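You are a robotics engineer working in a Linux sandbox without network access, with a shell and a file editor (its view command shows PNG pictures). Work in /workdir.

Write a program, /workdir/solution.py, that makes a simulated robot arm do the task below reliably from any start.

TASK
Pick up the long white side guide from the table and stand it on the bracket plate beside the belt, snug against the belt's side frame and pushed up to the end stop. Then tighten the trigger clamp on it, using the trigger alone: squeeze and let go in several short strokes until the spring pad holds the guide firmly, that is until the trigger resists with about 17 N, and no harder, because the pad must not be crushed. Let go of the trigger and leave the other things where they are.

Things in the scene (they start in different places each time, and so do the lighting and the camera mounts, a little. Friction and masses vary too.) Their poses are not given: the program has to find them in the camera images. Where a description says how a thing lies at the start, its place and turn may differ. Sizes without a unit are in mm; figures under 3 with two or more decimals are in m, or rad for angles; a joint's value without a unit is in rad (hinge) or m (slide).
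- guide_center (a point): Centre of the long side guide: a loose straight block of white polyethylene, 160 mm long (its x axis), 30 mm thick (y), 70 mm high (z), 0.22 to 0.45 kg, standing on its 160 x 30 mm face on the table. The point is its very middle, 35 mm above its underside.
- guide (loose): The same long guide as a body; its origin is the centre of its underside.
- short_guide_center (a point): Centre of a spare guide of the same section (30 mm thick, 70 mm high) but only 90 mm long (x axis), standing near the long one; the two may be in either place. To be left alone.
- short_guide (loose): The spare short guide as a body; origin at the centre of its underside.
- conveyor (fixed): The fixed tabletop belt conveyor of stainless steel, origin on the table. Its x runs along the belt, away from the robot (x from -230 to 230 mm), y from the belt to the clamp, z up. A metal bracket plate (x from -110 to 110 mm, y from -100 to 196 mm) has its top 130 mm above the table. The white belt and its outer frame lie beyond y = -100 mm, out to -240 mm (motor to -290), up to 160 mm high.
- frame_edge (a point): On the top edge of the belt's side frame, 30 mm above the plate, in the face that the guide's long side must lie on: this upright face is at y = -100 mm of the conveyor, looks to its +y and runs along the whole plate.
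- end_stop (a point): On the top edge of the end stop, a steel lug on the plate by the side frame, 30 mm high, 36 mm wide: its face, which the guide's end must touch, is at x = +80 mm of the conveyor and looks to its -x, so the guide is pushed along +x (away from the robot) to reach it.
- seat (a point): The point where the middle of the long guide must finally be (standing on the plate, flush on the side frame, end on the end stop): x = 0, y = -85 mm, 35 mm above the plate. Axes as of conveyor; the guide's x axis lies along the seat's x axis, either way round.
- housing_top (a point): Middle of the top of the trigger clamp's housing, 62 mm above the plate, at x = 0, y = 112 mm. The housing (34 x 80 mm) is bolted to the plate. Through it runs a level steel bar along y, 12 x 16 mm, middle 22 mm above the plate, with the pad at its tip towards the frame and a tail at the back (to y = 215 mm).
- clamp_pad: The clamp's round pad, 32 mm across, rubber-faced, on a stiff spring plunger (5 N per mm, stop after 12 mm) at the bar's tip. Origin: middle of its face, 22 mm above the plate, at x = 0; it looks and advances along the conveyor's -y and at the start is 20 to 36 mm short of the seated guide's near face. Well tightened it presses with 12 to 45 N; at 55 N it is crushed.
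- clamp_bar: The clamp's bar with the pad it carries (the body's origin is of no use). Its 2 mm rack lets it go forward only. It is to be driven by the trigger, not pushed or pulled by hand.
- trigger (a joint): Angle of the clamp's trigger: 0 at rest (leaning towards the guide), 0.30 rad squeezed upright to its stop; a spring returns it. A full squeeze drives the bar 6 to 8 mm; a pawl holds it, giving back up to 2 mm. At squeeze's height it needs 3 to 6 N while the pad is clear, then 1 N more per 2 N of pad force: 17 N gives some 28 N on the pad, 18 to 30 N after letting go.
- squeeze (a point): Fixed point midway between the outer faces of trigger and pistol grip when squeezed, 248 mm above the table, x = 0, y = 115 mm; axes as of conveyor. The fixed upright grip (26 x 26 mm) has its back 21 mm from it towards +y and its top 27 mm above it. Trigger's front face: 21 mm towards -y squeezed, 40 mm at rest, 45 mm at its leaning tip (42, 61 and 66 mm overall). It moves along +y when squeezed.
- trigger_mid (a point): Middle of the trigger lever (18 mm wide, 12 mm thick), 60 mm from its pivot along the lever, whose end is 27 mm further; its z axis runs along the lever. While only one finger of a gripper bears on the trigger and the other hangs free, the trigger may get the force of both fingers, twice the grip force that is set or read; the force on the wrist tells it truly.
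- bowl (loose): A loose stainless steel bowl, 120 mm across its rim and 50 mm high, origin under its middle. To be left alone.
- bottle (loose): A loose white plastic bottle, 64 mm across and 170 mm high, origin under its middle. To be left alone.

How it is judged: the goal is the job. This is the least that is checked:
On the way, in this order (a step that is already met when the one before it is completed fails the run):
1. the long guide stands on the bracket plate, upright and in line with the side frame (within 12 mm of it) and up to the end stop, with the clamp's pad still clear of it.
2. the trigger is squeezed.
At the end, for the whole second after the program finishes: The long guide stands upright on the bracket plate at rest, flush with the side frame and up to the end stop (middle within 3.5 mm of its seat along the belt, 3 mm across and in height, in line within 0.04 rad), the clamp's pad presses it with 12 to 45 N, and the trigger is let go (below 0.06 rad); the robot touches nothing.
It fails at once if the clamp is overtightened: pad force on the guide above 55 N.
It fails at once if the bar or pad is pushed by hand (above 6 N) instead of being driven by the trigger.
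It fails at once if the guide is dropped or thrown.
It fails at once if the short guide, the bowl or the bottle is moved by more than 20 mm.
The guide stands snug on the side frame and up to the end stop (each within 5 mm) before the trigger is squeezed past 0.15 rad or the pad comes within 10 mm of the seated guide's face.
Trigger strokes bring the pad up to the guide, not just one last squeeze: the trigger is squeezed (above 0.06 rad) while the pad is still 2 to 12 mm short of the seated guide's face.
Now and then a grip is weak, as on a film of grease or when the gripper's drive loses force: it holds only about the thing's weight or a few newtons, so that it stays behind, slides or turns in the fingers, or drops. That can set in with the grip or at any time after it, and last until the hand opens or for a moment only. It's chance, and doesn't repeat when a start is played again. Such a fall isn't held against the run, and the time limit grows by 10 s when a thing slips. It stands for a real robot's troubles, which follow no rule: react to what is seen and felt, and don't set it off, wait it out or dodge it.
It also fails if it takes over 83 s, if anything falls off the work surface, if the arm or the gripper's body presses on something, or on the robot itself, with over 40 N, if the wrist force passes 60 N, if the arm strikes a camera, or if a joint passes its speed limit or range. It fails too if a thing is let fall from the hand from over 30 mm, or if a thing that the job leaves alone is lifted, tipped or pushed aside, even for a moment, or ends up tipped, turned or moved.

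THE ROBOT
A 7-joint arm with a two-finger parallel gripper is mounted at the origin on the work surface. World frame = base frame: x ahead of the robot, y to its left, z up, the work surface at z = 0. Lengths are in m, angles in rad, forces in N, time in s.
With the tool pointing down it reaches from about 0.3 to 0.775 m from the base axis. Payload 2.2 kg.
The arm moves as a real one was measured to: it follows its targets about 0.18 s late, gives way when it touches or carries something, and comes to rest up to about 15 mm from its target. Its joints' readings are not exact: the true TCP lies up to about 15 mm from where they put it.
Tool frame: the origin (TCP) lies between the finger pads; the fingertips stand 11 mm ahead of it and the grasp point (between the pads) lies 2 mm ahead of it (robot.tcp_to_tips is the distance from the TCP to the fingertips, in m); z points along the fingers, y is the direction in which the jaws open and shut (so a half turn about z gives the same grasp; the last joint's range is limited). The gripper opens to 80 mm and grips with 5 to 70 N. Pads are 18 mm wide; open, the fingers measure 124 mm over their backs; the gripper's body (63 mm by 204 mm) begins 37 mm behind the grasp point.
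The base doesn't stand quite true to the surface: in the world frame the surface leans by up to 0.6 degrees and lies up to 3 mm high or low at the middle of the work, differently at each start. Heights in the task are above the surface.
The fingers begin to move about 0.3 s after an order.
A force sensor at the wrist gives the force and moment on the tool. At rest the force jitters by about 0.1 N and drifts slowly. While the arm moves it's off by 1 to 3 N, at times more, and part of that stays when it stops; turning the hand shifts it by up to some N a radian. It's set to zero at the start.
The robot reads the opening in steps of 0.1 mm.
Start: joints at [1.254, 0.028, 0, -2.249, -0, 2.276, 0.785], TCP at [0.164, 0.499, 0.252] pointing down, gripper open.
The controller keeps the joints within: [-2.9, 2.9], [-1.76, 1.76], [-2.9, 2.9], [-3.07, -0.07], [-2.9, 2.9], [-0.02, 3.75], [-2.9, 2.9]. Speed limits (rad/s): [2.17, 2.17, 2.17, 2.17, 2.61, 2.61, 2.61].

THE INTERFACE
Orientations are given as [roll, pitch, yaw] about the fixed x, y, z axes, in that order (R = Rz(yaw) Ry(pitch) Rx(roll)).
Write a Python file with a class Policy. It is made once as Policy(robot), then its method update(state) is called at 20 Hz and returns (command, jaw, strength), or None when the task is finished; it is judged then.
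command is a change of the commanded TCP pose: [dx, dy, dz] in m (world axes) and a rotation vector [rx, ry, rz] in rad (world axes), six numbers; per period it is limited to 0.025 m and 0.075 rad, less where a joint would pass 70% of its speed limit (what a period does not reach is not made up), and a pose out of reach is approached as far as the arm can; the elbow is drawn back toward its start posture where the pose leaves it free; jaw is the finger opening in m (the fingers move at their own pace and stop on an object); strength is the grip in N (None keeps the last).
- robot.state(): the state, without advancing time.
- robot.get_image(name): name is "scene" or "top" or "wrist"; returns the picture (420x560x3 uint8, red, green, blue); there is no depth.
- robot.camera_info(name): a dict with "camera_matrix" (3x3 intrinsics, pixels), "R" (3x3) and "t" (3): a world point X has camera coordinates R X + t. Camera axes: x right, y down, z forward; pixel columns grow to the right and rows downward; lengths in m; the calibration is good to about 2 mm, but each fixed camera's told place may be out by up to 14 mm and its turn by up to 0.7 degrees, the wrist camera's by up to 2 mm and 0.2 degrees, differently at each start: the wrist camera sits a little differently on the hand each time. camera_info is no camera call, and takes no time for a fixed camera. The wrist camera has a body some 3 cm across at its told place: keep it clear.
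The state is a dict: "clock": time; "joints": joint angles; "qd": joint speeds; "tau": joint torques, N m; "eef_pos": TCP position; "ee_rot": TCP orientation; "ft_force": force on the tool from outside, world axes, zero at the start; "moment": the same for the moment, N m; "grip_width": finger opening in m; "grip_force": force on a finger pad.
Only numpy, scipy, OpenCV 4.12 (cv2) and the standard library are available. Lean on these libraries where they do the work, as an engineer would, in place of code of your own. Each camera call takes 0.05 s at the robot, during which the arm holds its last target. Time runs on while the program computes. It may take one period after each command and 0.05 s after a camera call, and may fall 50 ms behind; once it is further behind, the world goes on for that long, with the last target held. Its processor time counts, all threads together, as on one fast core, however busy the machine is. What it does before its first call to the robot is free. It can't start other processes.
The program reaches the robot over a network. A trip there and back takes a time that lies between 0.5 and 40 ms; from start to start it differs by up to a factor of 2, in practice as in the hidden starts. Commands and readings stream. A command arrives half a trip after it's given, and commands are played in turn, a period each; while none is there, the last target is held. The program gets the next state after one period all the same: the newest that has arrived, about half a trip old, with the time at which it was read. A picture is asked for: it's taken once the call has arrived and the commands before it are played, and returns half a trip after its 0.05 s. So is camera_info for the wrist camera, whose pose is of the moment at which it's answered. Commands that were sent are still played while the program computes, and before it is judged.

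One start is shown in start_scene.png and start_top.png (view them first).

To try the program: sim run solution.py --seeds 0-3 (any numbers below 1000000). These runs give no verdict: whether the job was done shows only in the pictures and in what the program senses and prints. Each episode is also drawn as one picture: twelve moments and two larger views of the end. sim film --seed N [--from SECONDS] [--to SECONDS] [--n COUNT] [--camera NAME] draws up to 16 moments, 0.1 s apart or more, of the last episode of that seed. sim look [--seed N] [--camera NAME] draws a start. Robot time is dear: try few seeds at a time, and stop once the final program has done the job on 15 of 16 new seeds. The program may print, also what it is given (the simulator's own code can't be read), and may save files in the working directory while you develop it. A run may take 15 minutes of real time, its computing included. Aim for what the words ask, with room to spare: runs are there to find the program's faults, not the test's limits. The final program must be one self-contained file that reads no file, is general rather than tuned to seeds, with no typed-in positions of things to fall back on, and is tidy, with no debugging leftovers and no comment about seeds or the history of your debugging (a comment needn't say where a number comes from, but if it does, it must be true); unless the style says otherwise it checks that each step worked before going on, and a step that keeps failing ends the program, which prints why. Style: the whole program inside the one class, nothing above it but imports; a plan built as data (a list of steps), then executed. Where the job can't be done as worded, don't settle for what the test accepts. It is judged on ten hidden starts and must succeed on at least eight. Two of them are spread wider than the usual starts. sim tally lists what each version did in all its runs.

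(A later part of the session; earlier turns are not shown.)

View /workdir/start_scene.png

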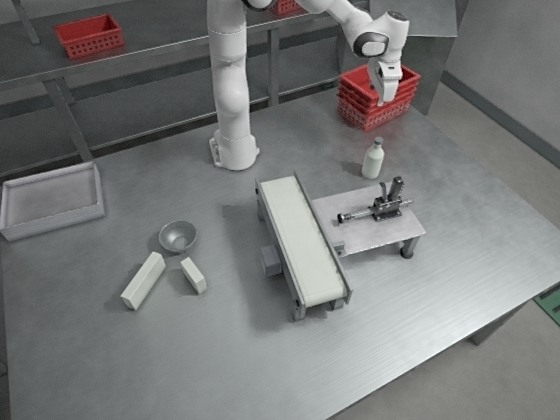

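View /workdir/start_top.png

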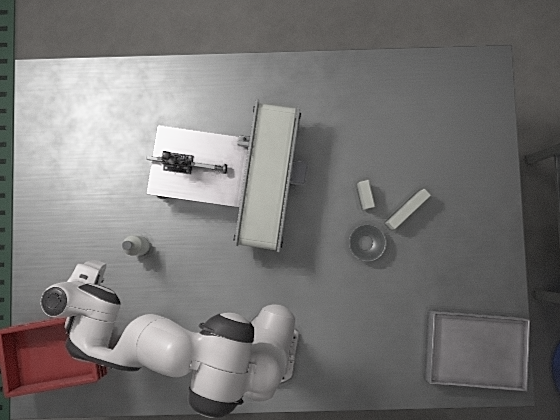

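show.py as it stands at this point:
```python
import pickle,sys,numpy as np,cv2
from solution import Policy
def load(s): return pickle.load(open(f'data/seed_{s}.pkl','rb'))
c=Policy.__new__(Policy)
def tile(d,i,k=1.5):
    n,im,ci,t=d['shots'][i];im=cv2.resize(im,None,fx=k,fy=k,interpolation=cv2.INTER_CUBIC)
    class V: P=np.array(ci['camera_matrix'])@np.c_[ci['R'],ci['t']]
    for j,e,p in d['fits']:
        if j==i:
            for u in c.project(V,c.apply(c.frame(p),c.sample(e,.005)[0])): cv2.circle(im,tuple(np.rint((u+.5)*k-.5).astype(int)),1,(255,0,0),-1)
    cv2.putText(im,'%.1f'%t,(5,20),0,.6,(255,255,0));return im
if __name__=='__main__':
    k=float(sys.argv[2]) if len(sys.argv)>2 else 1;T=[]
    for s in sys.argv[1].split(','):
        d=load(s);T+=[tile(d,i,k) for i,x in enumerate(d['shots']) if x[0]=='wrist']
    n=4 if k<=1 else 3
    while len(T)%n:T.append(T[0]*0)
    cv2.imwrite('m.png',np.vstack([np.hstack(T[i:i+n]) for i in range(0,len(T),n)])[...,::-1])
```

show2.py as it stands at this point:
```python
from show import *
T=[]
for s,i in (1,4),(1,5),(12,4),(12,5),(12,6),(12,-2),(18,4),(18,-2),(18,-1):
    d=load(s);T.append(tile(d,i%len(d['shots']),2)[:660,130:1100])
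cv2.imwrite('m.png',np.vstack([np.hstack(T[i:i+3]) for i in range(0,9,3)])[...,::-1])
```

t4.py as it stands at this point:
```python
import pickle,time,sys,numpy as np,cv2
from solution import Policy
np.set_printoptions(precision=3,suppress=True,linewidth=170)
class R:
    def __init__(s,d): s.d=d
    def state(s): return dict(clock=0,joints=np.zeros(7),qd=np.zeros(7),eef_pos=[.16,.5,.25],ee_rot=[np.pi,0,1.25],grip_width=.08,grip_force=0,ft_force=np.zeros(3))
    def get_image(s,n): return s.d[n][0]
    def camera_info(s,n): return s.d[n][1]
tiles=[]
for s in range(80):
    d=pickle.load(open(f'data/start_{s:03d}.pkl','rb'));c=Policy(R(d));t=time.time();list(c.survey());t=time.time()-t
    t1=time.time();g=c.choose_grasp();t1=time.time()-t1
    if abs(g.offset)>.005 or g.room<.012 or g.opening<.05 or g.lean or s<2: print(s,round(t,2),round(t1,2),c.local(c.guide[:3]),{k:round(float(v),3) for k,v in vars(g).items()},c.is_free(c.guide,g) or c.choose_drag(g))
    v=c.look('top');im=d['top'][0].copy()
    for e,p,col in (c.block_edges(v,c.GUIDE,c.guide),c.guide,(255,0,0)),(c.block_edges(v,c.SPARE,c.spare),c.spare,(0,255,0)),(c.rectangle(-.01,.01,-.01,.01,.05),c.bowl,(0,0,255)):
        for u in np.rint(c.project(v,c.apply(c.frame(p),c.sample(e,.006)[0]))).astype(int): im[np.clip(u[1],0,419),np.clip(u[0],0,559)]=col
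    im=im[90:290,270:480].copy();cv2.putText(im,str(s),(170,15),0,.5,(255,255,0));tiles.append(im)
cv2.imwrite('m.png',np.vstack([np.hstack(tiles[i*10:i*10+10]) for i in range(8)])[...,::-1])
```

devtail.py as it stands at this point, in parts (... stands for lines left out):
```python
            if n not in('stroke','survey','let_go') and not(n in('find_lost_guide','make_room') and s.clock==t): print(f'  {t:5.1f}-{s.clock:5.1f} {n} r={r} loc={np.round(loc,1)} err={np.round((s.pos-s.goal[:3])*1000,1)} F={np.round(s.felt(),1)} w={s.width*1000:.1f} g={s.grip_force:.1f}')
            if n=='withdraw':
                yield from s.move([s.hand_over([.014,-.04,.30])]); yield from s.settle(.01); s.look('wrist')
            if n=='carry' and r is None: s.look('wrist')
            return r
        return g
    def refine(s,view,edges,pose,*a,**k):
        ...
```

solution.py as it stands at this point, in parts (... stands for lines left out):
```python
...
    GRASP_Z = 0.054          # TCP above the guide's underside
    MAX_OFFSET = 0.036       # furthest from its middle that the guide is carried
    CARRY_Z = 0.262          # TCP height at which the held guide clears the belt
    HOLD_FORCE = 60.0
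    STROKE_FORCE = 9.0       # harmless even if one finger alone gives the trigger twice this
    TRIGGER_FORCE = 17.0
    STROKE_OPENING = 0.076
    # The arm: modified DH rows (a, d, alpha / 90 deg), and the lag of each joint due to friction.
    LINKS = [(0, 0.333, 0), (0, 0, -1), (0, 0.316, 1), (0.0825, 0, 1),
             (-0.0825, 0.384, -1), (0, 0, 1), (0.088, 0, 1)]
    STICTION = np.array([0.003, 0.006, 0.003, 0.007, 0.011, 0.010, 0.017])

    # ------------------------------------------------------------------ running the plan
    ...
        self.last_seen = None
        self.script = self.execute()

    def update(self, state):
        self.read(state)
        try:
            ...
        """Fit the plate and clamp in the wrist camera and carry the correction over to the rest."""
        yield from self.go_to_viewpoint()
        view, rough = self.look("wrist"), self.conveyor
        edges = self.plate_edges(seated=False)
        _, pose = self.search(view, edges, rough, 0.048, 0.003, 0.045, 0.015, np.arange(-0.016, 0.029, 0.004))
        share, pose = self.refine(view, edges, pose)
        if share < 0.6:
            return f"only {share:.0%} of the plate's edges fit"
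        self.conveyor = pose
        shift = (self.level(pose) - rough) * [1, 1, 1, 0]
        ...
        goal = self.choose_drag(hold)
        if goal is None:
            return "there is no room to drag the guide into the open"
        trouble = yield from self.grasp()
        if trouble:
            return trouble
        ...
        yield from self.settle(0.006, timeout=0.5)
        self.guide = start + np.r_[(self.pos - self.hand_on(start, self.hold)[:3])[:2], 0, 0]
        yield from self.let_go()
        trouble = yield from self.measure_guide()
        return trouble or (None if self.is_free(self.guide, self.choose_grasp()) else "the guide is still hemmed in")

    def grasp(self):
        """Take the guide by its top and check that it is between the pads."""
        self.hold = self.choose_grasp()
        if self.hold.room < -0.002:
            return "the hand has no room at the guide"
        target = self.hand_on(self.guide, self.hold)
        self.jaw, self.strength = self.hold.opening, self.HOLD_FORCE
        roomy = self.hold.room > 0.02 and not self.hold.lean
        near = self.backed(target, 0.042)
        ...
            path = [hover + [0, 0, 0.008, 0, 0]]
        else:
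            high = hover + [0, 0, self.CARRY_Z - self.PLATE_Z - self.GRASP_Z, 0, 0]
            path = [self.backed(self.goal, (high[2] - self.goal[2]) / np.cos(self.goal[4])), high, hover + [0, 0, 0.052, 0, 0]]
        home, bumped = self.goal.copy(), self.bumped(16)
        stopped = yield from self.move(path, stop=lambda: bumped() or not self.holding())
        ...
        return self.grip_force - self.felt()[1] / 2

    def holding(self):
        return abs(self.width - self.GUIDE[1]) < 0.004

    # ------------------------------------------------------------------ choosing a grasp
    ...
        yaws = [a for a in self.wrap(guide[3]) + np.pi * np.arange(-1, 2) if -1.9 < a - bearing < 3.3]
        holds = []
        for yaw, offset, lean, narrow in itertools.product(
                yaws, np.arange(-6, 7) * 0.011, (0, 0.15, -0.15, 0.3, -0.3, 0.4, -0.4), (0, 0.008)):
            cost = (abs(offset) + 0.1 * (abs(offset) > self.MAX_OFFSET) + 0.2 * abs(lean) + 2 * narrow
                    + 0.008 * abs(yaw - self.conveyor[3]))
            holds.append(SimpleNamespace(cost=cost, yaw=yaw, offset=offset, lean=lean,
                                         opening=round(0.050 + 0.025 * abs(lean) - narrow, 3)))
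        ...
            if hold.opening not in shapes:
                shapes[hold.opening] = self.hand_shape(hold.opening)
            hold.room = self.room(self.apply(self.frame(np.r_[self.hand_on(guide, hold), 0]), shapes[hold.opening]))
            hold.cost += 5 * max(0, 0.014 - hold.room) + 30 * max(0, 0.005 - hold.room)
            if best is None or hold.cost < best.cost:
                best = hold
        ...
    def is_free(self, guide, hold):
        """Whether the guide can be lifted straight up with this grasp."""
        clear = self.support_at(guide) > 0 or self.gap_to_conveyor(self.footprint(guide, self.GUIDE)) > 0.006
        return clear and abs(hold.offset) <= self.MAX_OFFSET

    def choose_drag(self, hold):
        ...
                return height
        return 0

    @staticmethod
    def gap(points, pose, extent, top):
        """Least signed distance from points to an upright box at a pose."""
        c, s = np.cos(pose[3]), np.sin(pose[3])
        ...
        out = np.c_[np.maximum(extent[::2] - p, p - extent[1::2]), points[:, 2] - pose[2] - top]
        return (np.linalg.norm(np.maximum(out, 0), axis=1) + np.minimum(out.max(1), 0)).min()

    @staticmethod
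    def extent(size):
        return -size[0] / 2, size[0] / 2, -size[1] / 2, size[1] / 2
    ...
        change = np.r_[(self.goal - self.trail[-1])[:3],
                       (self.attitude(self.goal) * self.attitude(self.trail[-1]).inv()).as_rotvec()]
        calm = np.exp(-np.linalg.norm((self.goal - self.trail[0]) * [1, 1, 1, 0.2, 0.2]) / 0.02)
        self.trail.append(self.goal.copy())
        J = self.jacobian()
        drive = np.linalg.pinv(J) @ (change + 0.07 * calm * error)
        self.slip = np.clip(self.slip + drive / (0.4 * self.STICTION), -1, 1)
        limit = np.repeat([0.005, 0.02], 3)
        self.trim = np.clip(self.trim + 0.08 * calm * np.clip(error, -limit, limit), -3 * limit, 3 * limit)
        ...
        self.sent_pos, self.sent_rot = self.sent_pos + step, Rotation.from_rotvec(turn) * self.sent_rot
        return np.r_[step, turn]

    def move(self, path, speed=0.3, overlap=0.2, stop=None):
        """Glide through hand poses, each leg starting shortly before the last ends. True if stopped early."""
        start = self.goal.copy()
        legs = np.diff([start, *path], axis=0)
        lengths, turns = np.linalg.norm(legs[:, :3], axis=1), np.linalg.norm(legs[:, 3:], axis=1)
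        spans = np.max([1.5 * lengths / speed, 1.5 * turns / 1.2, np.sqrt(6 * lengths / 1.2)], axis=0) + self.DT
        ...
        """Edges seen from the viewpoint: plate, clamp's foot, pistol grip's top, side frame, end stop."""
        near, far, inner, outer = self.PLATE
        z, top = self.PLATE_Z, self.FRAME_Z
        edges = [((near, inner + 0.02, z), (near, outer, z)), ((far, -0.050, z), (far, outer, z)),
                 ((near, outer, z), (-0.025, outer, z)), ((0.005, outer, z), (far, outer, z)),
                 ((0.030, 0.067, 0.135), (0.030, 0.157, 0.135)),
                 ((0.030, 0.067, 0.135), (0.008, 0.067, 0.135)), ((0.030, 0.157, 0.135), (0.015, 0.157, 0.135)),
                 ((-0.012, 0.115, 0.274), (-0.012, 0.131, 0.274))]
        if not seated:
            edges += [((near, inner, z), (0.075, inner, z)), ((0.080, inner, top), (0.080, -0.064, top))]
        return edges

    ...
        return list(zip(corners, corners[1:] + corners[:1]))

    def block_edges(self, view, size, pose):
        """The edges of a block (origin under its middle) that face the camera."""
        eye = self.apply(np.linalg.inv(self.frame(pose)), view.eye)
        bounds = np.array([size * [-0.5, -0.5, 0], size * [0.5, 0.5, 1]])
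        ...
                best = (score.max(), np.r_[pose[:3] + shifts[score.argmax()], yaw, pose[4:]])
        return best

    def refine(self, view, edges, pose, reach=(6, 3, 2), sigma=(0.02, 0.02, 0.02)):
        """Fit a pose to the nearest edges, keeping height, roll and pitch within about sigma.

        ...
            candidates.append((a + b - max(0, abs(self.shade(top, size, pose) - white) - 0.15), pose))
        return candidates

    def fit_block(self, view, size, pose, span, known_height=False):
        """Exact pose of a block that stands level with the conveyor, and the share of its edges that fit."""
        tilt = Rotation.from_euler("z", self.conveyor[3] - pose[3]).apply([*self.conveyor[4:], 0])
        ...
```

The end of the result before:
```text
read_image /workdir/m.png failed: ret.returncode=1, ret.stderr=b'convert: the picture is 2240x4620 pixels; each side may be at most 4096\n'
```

```bash
cd /workdir; cat > show2.py <<'E'
from show import *
T=[];k=1.3
for x in sys.argv[1].split(','):
    s,i=x.split(':');d=load(s);T.append(tile(d,int(i)%len(d['shots']),k))
while len(T)%3:T.append(T[0]*0)
cv2.imwrite('m.png',np.vstack([np.hstack(T[i:i+3]) for i in range(0,len(T),3)])[...,::-1])
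E
python3 show2.py 73:2,73:3,73:4,73:7,73:11,73:12,0:3,0:5,0:-1
```

View /workdir/m.png

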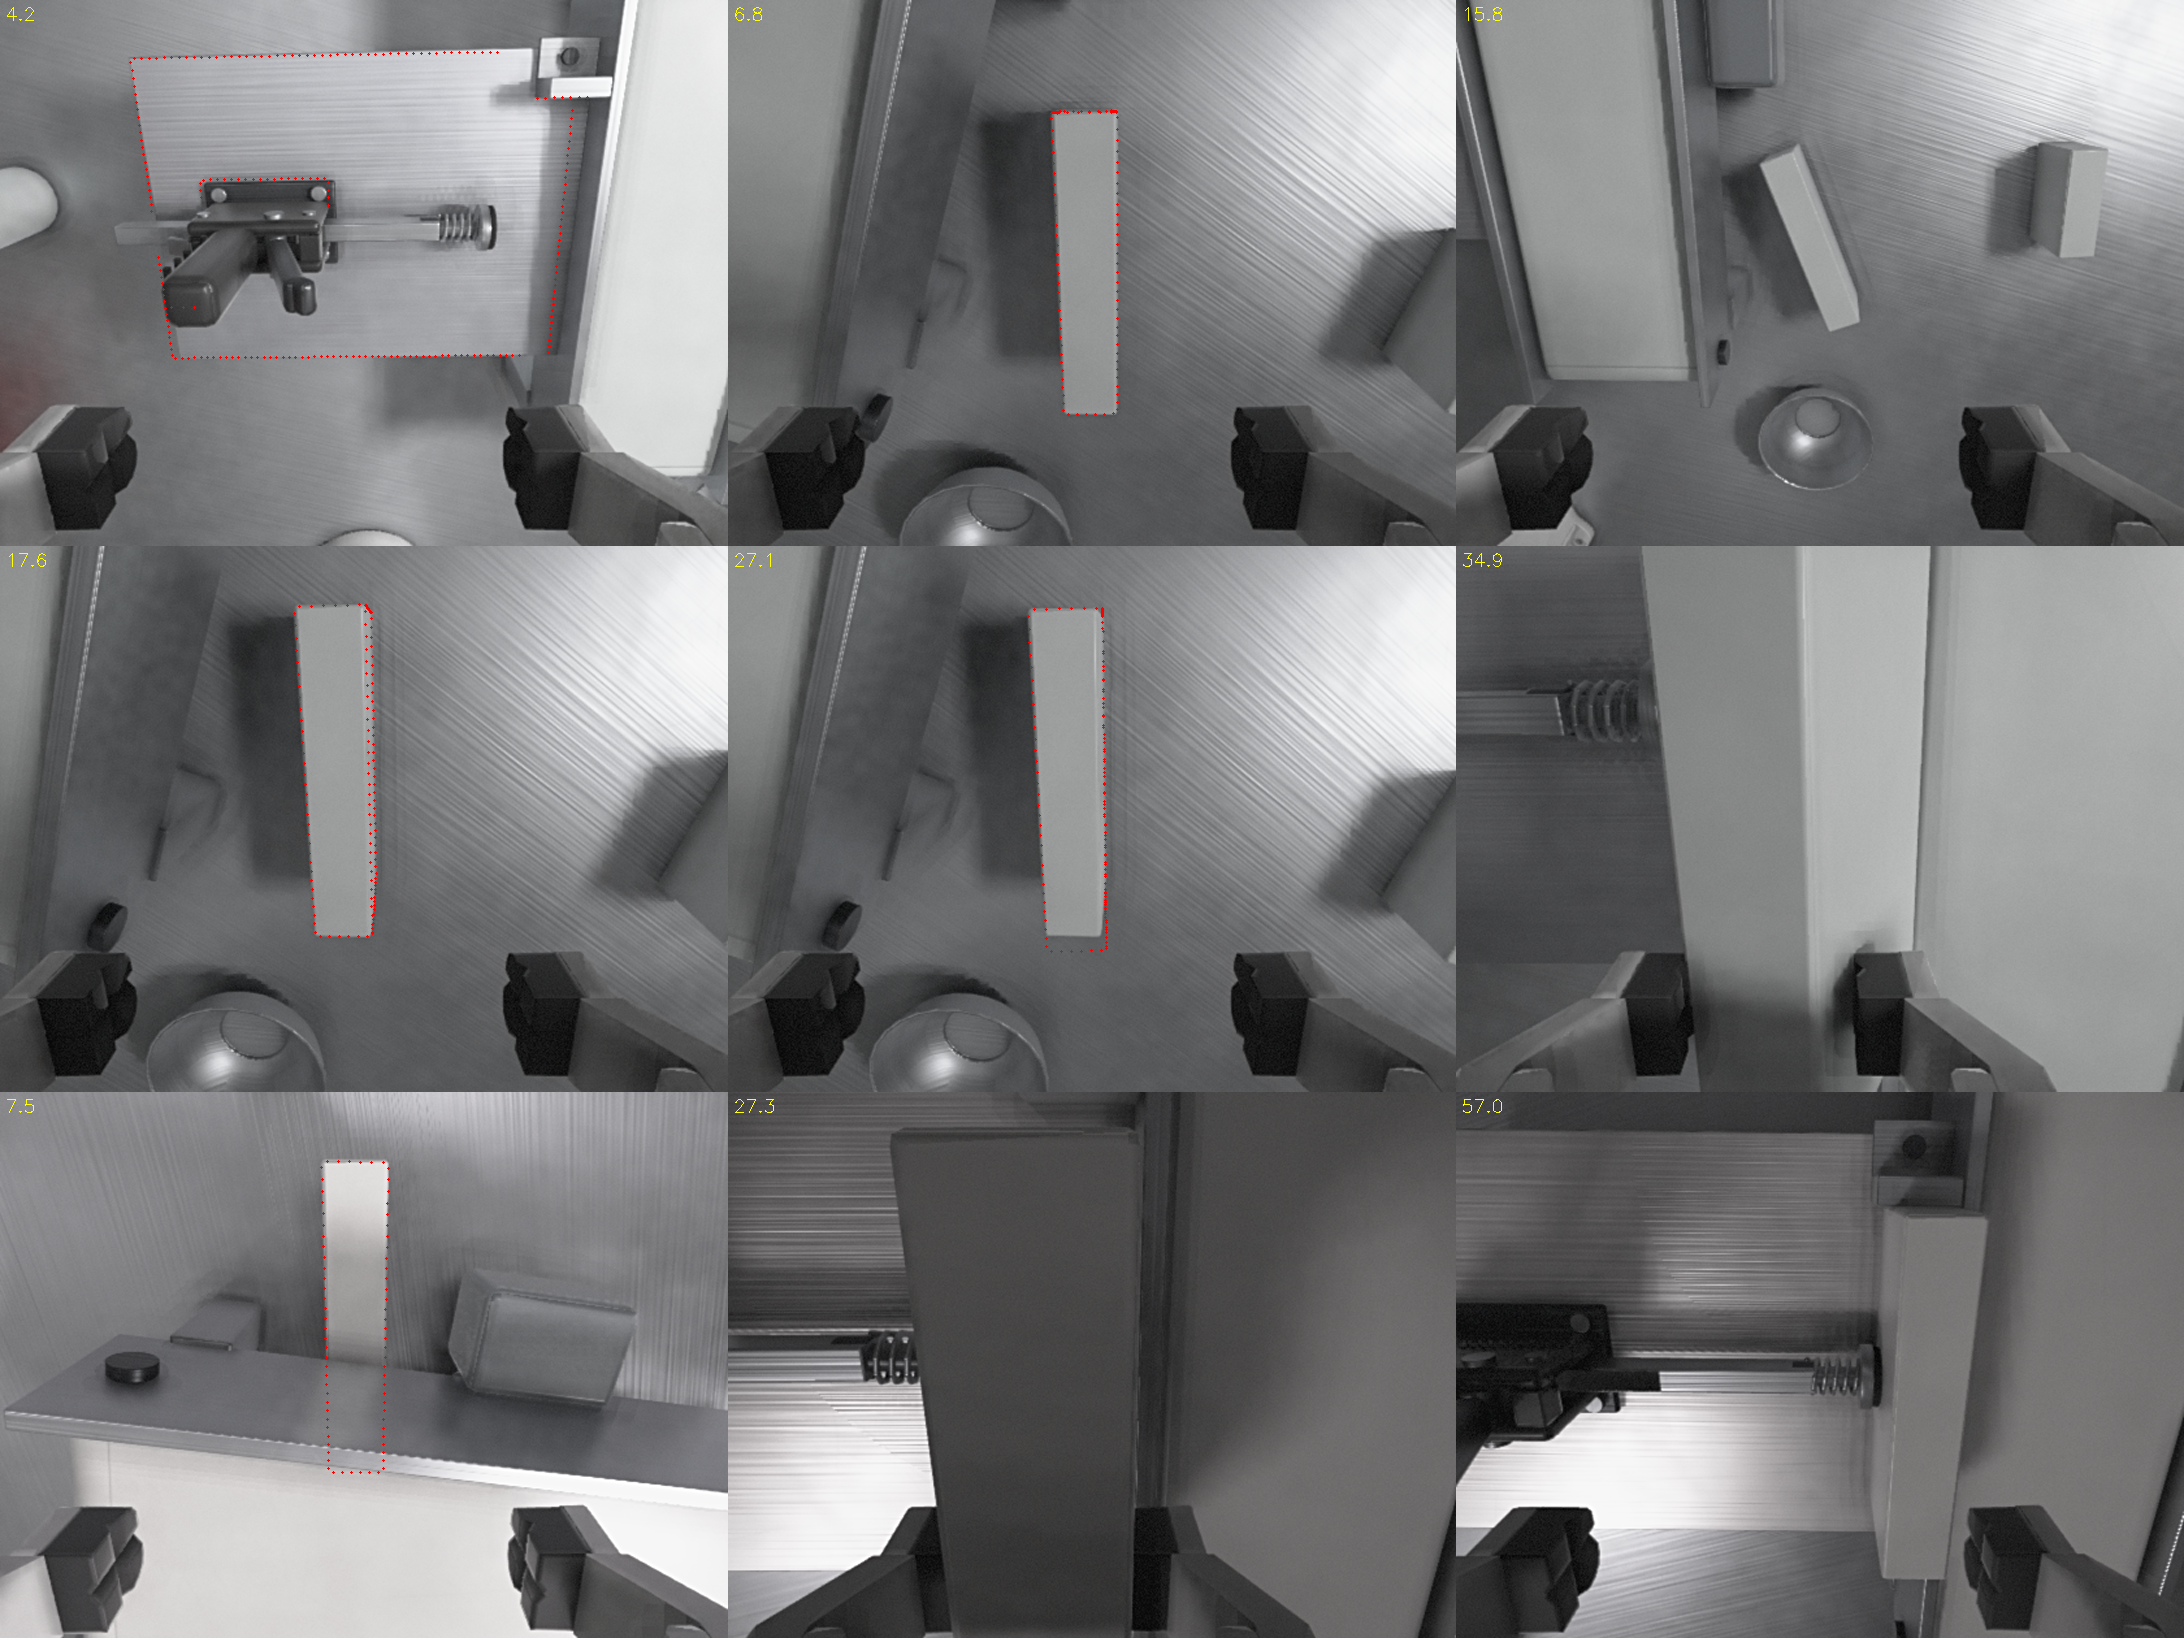

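```bash
cd /workdir; cat > edit2.py <<'E'
s=open('solution.py').read()
def rep(a,b):
    global s
    assert a in s,a
    s=s.replace(a,b)
def between(a,b,new):
    global s
    i=s.index(a);j=s.index(b,i) if b else len(s);s=s[:i]+new+s[j:]
between('''        edges = self.plate_edges(seated=False)''','''            return f"only {share:.0%} of the plate''','''        share, pose = self.fit_conveyor(view, rough)
        if share < 0.7:
''')
rep('''            edges += [((near, inner, z), (0.075, inner, z)), ((0.080, inner, top), (0.080, -0.064, top))]''',
'''            edges += [((near, inner, z), (0.075, inner, z)), ((0.080, inner, top), (0.080, -0.064, top)),
                      ((near, inner, top), (0.075, inner, top)), ((near, -0.108, top), (far, -0.108, top))]''')
rep('''        edges = [((near, inner + 0.02, z), (near, outer, z)), ((far, -0.050, z), (far, outer, z)),
                 ((near, outer, z), (-0.025, outer, z)), ((0.005, outer, z), (far, outer, z)),
                 ((0.030, 0.067, 0.135), (0.030, 0.157, 0.135)),
                 ((0.030, 0.067, 0.135), (0.008, 0.067, 0.135)), ((0.030, 0.157, 0.135), (0.015, 0.157, 0.135)),
                 ((-0.012, 0.115, 0.274), (-0.012, 0.131, 0.274))]
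''','''        clamp = [((0.030, 0.067, 0.135), (0.030, 0.157, 0.135)),
                 ((0.030, 0.067, 0.135), (0.008, 0.067, 0.135)), ((0.030, 0.157, 0.135), (0.015, 0.157, 0.135)),
                 ((-0.012, 0.115, 0.274), (-0.012, 0.131, 0.274))]
        edges = [((near, inner + 0.02, z), (near, outer, z)), ((far, -0.050, z), (far, outer, z)),
                 ((near, outer, z), (-0.025, outer, z)), ((0.005, outer, z), (far, outer, z))]
        edges += 3 * clamp      # dark on steel: the surest edges, so they count three times
''')
between('''        """The edges of a block''','''    @staticmethod
    def sample''','''        """A block's outline (origin under its middle), and the edges between faces that are well in view."""
        eye = self.apply(np.linalg.inv(self.frame(pose)), view.eye)
        bounds = np.array([size * [-0.5, -0.5, 0], size * [0.5, 0.5, 1]])
        facing = np.array([bounds[0] - eye, eye - bounds[1]]) / np.linalg.norm(eye)
        edges = []
        for k, a, b in itertools.product(range(3), (0, 1), (0, 1)):
            i, j = (k + 1) % 3, (k + 2) % 3
            less, more = sorted([facing[a, i], facing[b, j]])
            if less > 0.08 or (less <= 0 and more > (0.08 if k == 2 else 0)):
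                edge = bounds.copy()
                edge[:, i], edge[:, j] = bounds[a, i], bounds[b, j]
                edges += [edge] * (3 if k == 1 and size[1] < size[2] else 1)    # the short ends fix the length
        return edges

''')
between('    def fit_block',None,'''    def fit(self, view, edges, starts, span, step, turn, sigma):
        """Search round each start, refine the best few, and keep the one that most edge points agree with."""
        found = sorted((self.search(view, edges(p), p, span, step, turn, 0.015) for p in starts), key=lambda f: -f[0])
        fits = [self.refine(view, edges(p), p, (5, 3, 2), sigma) for _, p in found[:4]]
        return max(fits, key=lambda f: f[0] + self.search(view, edges(f[1]), f[1], 0, 1, 0, 1)[0])

    def fit_conveyor(self, view, rough):
        edges = self.plate_edges(seated=False)
        starts = [np.r_[rough[:2], z, rough[3], 0, 0] for z in np.arange(-0.012, 0.029, 0.005)]
        return self.fit(view, lambda _: edges, starts, 0.048, 0.003, 0.045, (0.02, 0.03, 0.03))

    def fit_block(self, view, size, pose, span, known_height=False):
        """Exact pose of an upright block, and the share of its edges that fit."""
        if known_height:
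            tilt = Rotation.from_euler("z", self.conveyor[3] - pose[3]).apply([*self.conveyor[4:], 0])
            starts, sigma = [np.r_[pose[:4], tilt[:2]]], (0.0003, 0.001, 0.001)
        else:
            floor = self.level(self.conveyor)[2] + self.support_at(pose)
            starts = [np.r_[pose[:2], floor + dz, pose[3], 0, 0] for dz in (-0.010, -0.006, -0.002, 0.002, 0.006)]
            sigma = (0.01, 0.01, 0.01)
        share, pose = self.fit(view, lambda p: self.block_edges(view, size, p), starts, span, 0.002, 0.06, sigma)
        up = [0, 0, 0 if known_height else size[2]]
        return share, np.r_[self.apply(self.frame(pose), up) - up, pose[3]]
''')
# lean only for dragging
between('''        trouble = yield from self.grasp()''','''        trouble = yield from self.measure_guide()''','''        trouble = yield from self.grasp(self.DRAG_FORCE)
        if trouble:
            return trouble
        start, way = self.pos.copy(), np.r_[goal[:3] - self.guide[:3], 0, 0]
        skew = max(0, self.width - self.GUIDE[1]) / 0.022      # of a guide that stays upright in leaning fingers
        way[4] = np.clip(self.goal[4], -skew, skew) - self.goal[4]
        yield from self.move([self.goal + way], speed=0.08, stop=self.bumped(15))
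        yield from self.settle(0.006, timeout=0.5)
        self.guide[:2] += (self.pos - start)[:2]
        yield from self.let_go()
''')
rep("    def grasp(self):","    def grasp(self, force=HOLD_FORCE):")
rep("self.hold.opening, self.HOLD_FORCE","self.hold.opening, force")
rep("    HOLD_FORCE = 60.0\n","    HOLD_FORCE, DRAG_FORCE = 60.0, 20.0\n")
rep("return abs(self.width - self.GUIDE[1]) < 0.004","return -0.003 < self.width - self.GUIDE[1] < 0.003 + 0.03 * abs(self.goal[4])")
rep("self.backed(self.goal, (high[2] - self.goal[2]) / np.cos(self.goal[4]))","self.backed(self.goal, high[2] - self.goal[2])")
rep("0.1 * (abs(offset) > self.MAX_OFFSET) + 0.2 * abs(lean) + 2 * narrow\n                    + 0.008","0.1 * (abs(offset) > self.MAX_OFFSET or lean != 0) + 0.2 * abs(lean)\n                    + 2 * narrow + 0.008")
rep("return clear and abs(hold.offset) <= self.MAX_OFFSET","return clear and abs(hold.offset) <= self.MAX_OFFSET and not hold.lean")
rep("(0, 0.15, -0.15, 0.3, -0.3, 0.4, -0.4)","(0, 0.2, -0.2, 0.35, -0.35, 0.5, -0.5)")
rep("hold.cost += 5 * max(0, 0.014 - hold.room) + 30 * max(0, 0.005 - hold.room)","hold.cost += 5 * max(0, 0.016 - hold.room) + 30 * max(0, 0.006 - hold.room)")
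# reach guard
rep("legs = np.diff([start, *path], axis=0)","legs = np.diff([start, *map(self.within_reach, path)], axis=0)")
rep('''    def move(self, path''','''    def within_reach(self, hand):
        """The hand pose, drawn towards the base as far as needed to keep the elbow bent."""
        wrist = self.backed(hand, self.WRIST_TO_TCP)[:3]
        radius, (_, shoulder, _), (offset, _, _) = np.linalg.norm(wrist[:2]), self.LINKS[0], self.LINKS[6]
        excess = radius - offset - np.sqrt(self.ARM_SPAN ** 2 - (wrist[2] - shoulder) ** 2)
        return hand - np.r_[max(excess, 0) * wrist[:2] / radius, 0, 0, 0]

    def move(self, path''')
rep('''    STICTION =''','''    WRIST_TO_TCP, ARM_SPAN = 0.208, 0.705
    STICTION =''')
rep('''        self.trail.append(self.goal.copy())
''','''        self.trail.append(self.goal.copy())
        if calm > 0.9 and np.linalg.norm(error[:3]) > 0.04 and np.abs(self.joint_speeds).max() < 0.05:
            self.sent_pos, self.sent_rot = self.pos.copy(), self.rot      # commands were cut short: count from here
''')
open('solution.py','w').write(s)
s=open('devtail.py').read()
between("    def refine(","    def update",'''    def fit(s,view,edges,*a,**k):
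        s.q=1;r=super().fit(view,edges,*a,**k);s.q=0;s.note(edges(r[1]),r);return r
    def note(s,edges,r): s.fits.append((len(s.shots)-1,np.array(edges),r[1]));print('    fit %.2f'%r[0],' '.join('%.4f'%x for x in r[1]))
    q=0
    def refine(s,view,edges,pose,*a,**k):
        r=super().refine(view,edges,pose,*a,**k)
        if not s.q: s.note(edges,r)
        return r
''')
rep("            if n=='carry' and r is None: s.look('wrist')\n","")
open('devtail.py','w').write('\nnp.set_printoptions(suppress=True)'+s)
E
python3 edit2.py
cat > t7.py <<'E'
from show import *
import time
np.set_printoptions(precision=1,suppress=True,linewidth=200)
class R:
    def get_image(s,n): return s.x[1]
    def camera_info(s,n): return s.x[2]
c.robot=R();rng=np.random.default_rng(0)
def view(d,i): c.robot.x=d['shots'][i];return c.look('wrist')
for s in sys.argv[1].split(','):
    d=load(s);j,e,p=d['fits'][0];v=view(d,j);t=time.time()
    r=[c.fit_conveyor(v,p[:4]+rng.uniform(-1,1,4)*[.03,.03,0,.03]) for _ in range(4)];t=(time.time()-t)/4
    P=np.array([np.r_[c.level(x[1]),x[1][4:]] for x in r]);print(s,'conv',np.round([x[0] for x in r],2)*100,P[0]*1000,'spread',np.ptp(P,axis=0)*1000,round(t,2));c.conveyor=r[0][1]
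    for j,e,p in d['fits'][1:]:
        if abs(np.abs(e[...,0]).max()-.08)<1e-6 and np.abs(e[...,1]).max()<.02:
            v=view(d,j);tb=p[2]<.06;t=time.time()
            if tb: c.hide_conveyor(v)
            r=[c.fit_block(v,c.GUIDE,(p[:4] if tb else c.on_conveyor(c.SEAT))+rng.uniform(-1,1,4)*[.015,.015,0,.03],.036 if tb else .024,not tb) for _ in range(4)];t=(time.time()-t)/4
            P=np.array([x[1] for x in r]);print('   ',j,'guide',np.round([x[0] for x in r],2)*100,P[0]*1000 if tb else (c.local(P[0][:3])-c.SEAT)*1000,'spread',np.ptp(P,axis=0)*1000,round(t,2))
E
export OMP_NUM_THREADS=1; python3 t7.py 0,1,2,3,11,12,18,60,73;  python3 t4.py
```

View /workdir/m.png

```text
0 conv [87. 88. 87. 87.] [ 620.    38.6   13.6 -277.1   -1.4  -17.8] spread [0.  0.1 0.  0.3 0.6 0.3] 0.79
    3 guide [92. 92. 92. 92.] [ 654.6 -237.3   11.1 1433.9] spread [0.  0.1 1.1 0.4] 0.33
    4 guide [100. 100. 100. 100.] [ 644.3 -326.6    9.2 1431.1] spread [0.  0.  0.  0.3] 0.32
    6 guide [83. 84. 84. 80.] [-0.1  0.6 -0.1] spread [0.  0.  0.  0.2] 0.05
1 conv [95. 95. 95. 95.] [575.1 228.5   9.5 280.2  -9.8  -8.5] spread [0.  0.  0.  0.4 0.3 0.2] 0.8
    3 guide [96. 95. 96. 96.] [ 490.2 -528.1    9.6  998.6] spread [0.1 0.1 0.2 0.1] 0.34
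    4 guide [73. 72. 71. 71.] [-1.2 -1.7 -0.1] spread [0.1 0.1 0.  0.5] 0.06
    5 guide [77. 78. 74. 80.] [-4.4 -1.4 -0.2] spread [3.2 0.9 0.1 1.3] 0.05
    6 guide [71. 71. 71. 71.] [-1.  -1.7 -0.1] spread [0.  0.  0.  0.2] 0.06
2 conv [98. 98. 98. 98.] [ 565.3  189.1   10.1 -235.2    3.1  -20. ] spread [0.  0.  0.1 0.4 0.7 0.2] 0.8
    3 guide [98. 98. 98. 98.] [ 510.1 -433.1    5.4  640.7] spread [0.1 0.  0.1 0.8] 0.33
    4 guide [85. 85. 84. 86.] [ 0.1  0.1 -0.2] spread [0.1 0.  0.  0.2] 0.07
3 conv [84. 86. 86. 86.] [547.8 205.3   8.7  56.4   3.2 -27.6] spread [0.  0.  0.1 0.2 0.5 0.6] 0.74
    3 guide [100. 100. 100. 100.] [ 502.6 -291.7    5.7  387.5] spread [0.  0.  0.  0.1] 0.31
    4 guide [82. 82. 81. 83.] [-0.   0.2 -0.2] spread [0.1 0.1 0.  0.5] 0.07
11 conv [90. 90. 91. 91.] [ 605.7   52.5    6.8 -272.1   -9.   -24.2] spread [0.  0.  0.1 0.1 0.4 0. ] 0.77
    3 guide [100. 100. 100. 100.] [ 471.1 -290.2    1.7 2558.3] spread [0.1 0.  0.1 0.4] 0.36
    7 guide [100. 100. 100. 100.] [ 473.3 -292.     4.4 2544.8] spread [0.  0.  0.1 0.2] 0.33
    11 guide [100. 100. 100. 100.] [ 472.6 -291.8    2.5 2549.3] spread [0.  0.  0.  0.3] 0.36
12 conv [97. 98. 96. 97.] [ 547.1  139.6   12.4 -181.5  -14.5  -28.6] spread [0.  0.  0.  0.2 0.4 0.9] 0.87
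    3 guide [100. 100. 100. 100.] [ 414.1 -381.9    7.  1032.8] spread [0.1 0.  0.1 0.8] 0.32
    4 guide [75. 74. 74. 77.] [ 0.4 -1.  -0.2] spread [0.1 0.  0.  0.6] 0.06
    5 guide [80. 81. 59. 81.] [-3.  -2.1 -0.2] spread [ 2.2  1.1  0.2 11.1] 0.08
    6 guide [72. 76. 74. 76.] [ 0.4  2.6 -0.1] spread [0.1 0.  0.  0.3] 0.07
    7 guide [67. 69. 70. 70.] [-5.   2.4  0.1] spread [2.8 0.5 0.2 0.9] 0.08
    8 guide [71. 71. 73. 72.] [ 0.  -2.4 -0.2] spread [0.  0.  0.  0.2] 0.07
18 conv [86. 85. 86. 85.] [ 544.6  112.9    3.9 -240.3   46.5  -32.9] spread [0.1 0.  0.2 0.3 1.3 0.7] 0.78
    3 guide [100. 100. 100. 100.] [ 453.2 -473.9    6.4  661.9] spread [0.  0.  0.  0.2] 0.3
    4 guide [51. 51. 54. 57.] [-7.2 -3.5  0.4] spread [5.8 1.7 0.  7.7] 0.07
60 conv [94. 94. 94. 95.] [546.6 -21.1   9.1 302.4 -19.8 -15.5] spread [0.  0.  0.  0.1 0.3 0.1] 0.75
    3 guide [100. 100. 100. 100.] [ 618.8 -365.5   10.1   23.8] spread [0.  0.  0.  0.1] 0.34
    5 guide [60. 42. 48. 81.] [30.   6.5 -0.3] spread [ 45.8   4.9   0.1 124.7] 0.07
73 conv [96. 97. 97. 96.] [504.8  83.6  11.9 300.6 -20.6 -24.1] spread [0.  0.  0.1 0.2 0.2 0.2] 0.77
    3 guide [100. 100. 100. 100.] [ 462.2 -258.7    6.9  646.3] spread [0.  0.  0.  0.2] 0.33
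    7 guide [100. 100. 100. 100.] [ 462.  -257.8   10.1  679.1] spread [0.  0.  0.  0.4] 0.34
    11 guide [100. 100. 100. 100.] [ 463.7 -254.6   10.2  706.6] spread [0.  0.  0.  0.1] 0.33
    13 guide [48. 50. 53. 52.] [-7.5  3.3  0.3] spread [  9.   13.5   0.1 109.6] 0.07
0 1.92 0.11 [ 0.118 -0.256  0.   ] {'cost': 0.209, 'yaw': -1.702, 'offset': 0.066, 'lean': 0.0, 'opening': 0.05, 'room': 0.01} [ 0.642 -0.318  0.     1.44 ]
1 1.83 0.0 [-0.266 -0.698  0.   ] {'cost': 0.006, 'yaw': 1.0, 'offset': 0.0, 'lean': 0.0, 'opening': 0.05, 'room': 0.069} True
11 1.72 0.03 [-0.023 -0.365  0.   ] {'cost': 0.172, 'yaw': -0.582, 'offset': 0.0, 'lean': 0.35, 'opening': 0.059, 'room': 0.017} [ 0.422 -0.266  0.     2.56 ]
31 1.84 0.01 [-0.034 -0.533  0.   ] {'cost': 0.034, 'yaw': 1.45, 'offset': -0.022, 'lean': 0.0, 'opening': 0.05, 'room': 0.019} True
57 1.92 0.01 [-0.127 -0.416  0.   ] {'cost': 0.021, 'yaw': -0.942, 'offset': -0.011, 'lean': 0.0, 'opening': 0.05, 'room': 0.015} True
60 1.94 0.04 [-0.025 -0.35   0.   ] {'cost': 0.185, 'yaw': 0.0, 'offset': 0.0, 'lean': 0.35, 'opening': 0.059, 'room': 0.013} [ 0.609 -0.377  0.     0.   ]
73 2.01 0.11 [-0.127 -0.317  0.   ] {'cost': 0.257, 'yaw': 0.63, 'offset': -0.044, 'lean': 0.5, 'opening': 0.062, 'room': 0.014} [ 0.454 -0.282  0.     0.63 ]
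75 1.85 0.01 [-0.125 -0.559  0.   ] {'cost': 0.055, 'yaw': -0.062, 'offset': 0.0, 'lean': 0.0, 'opening': 0.042, 'room': 0.008} True
```

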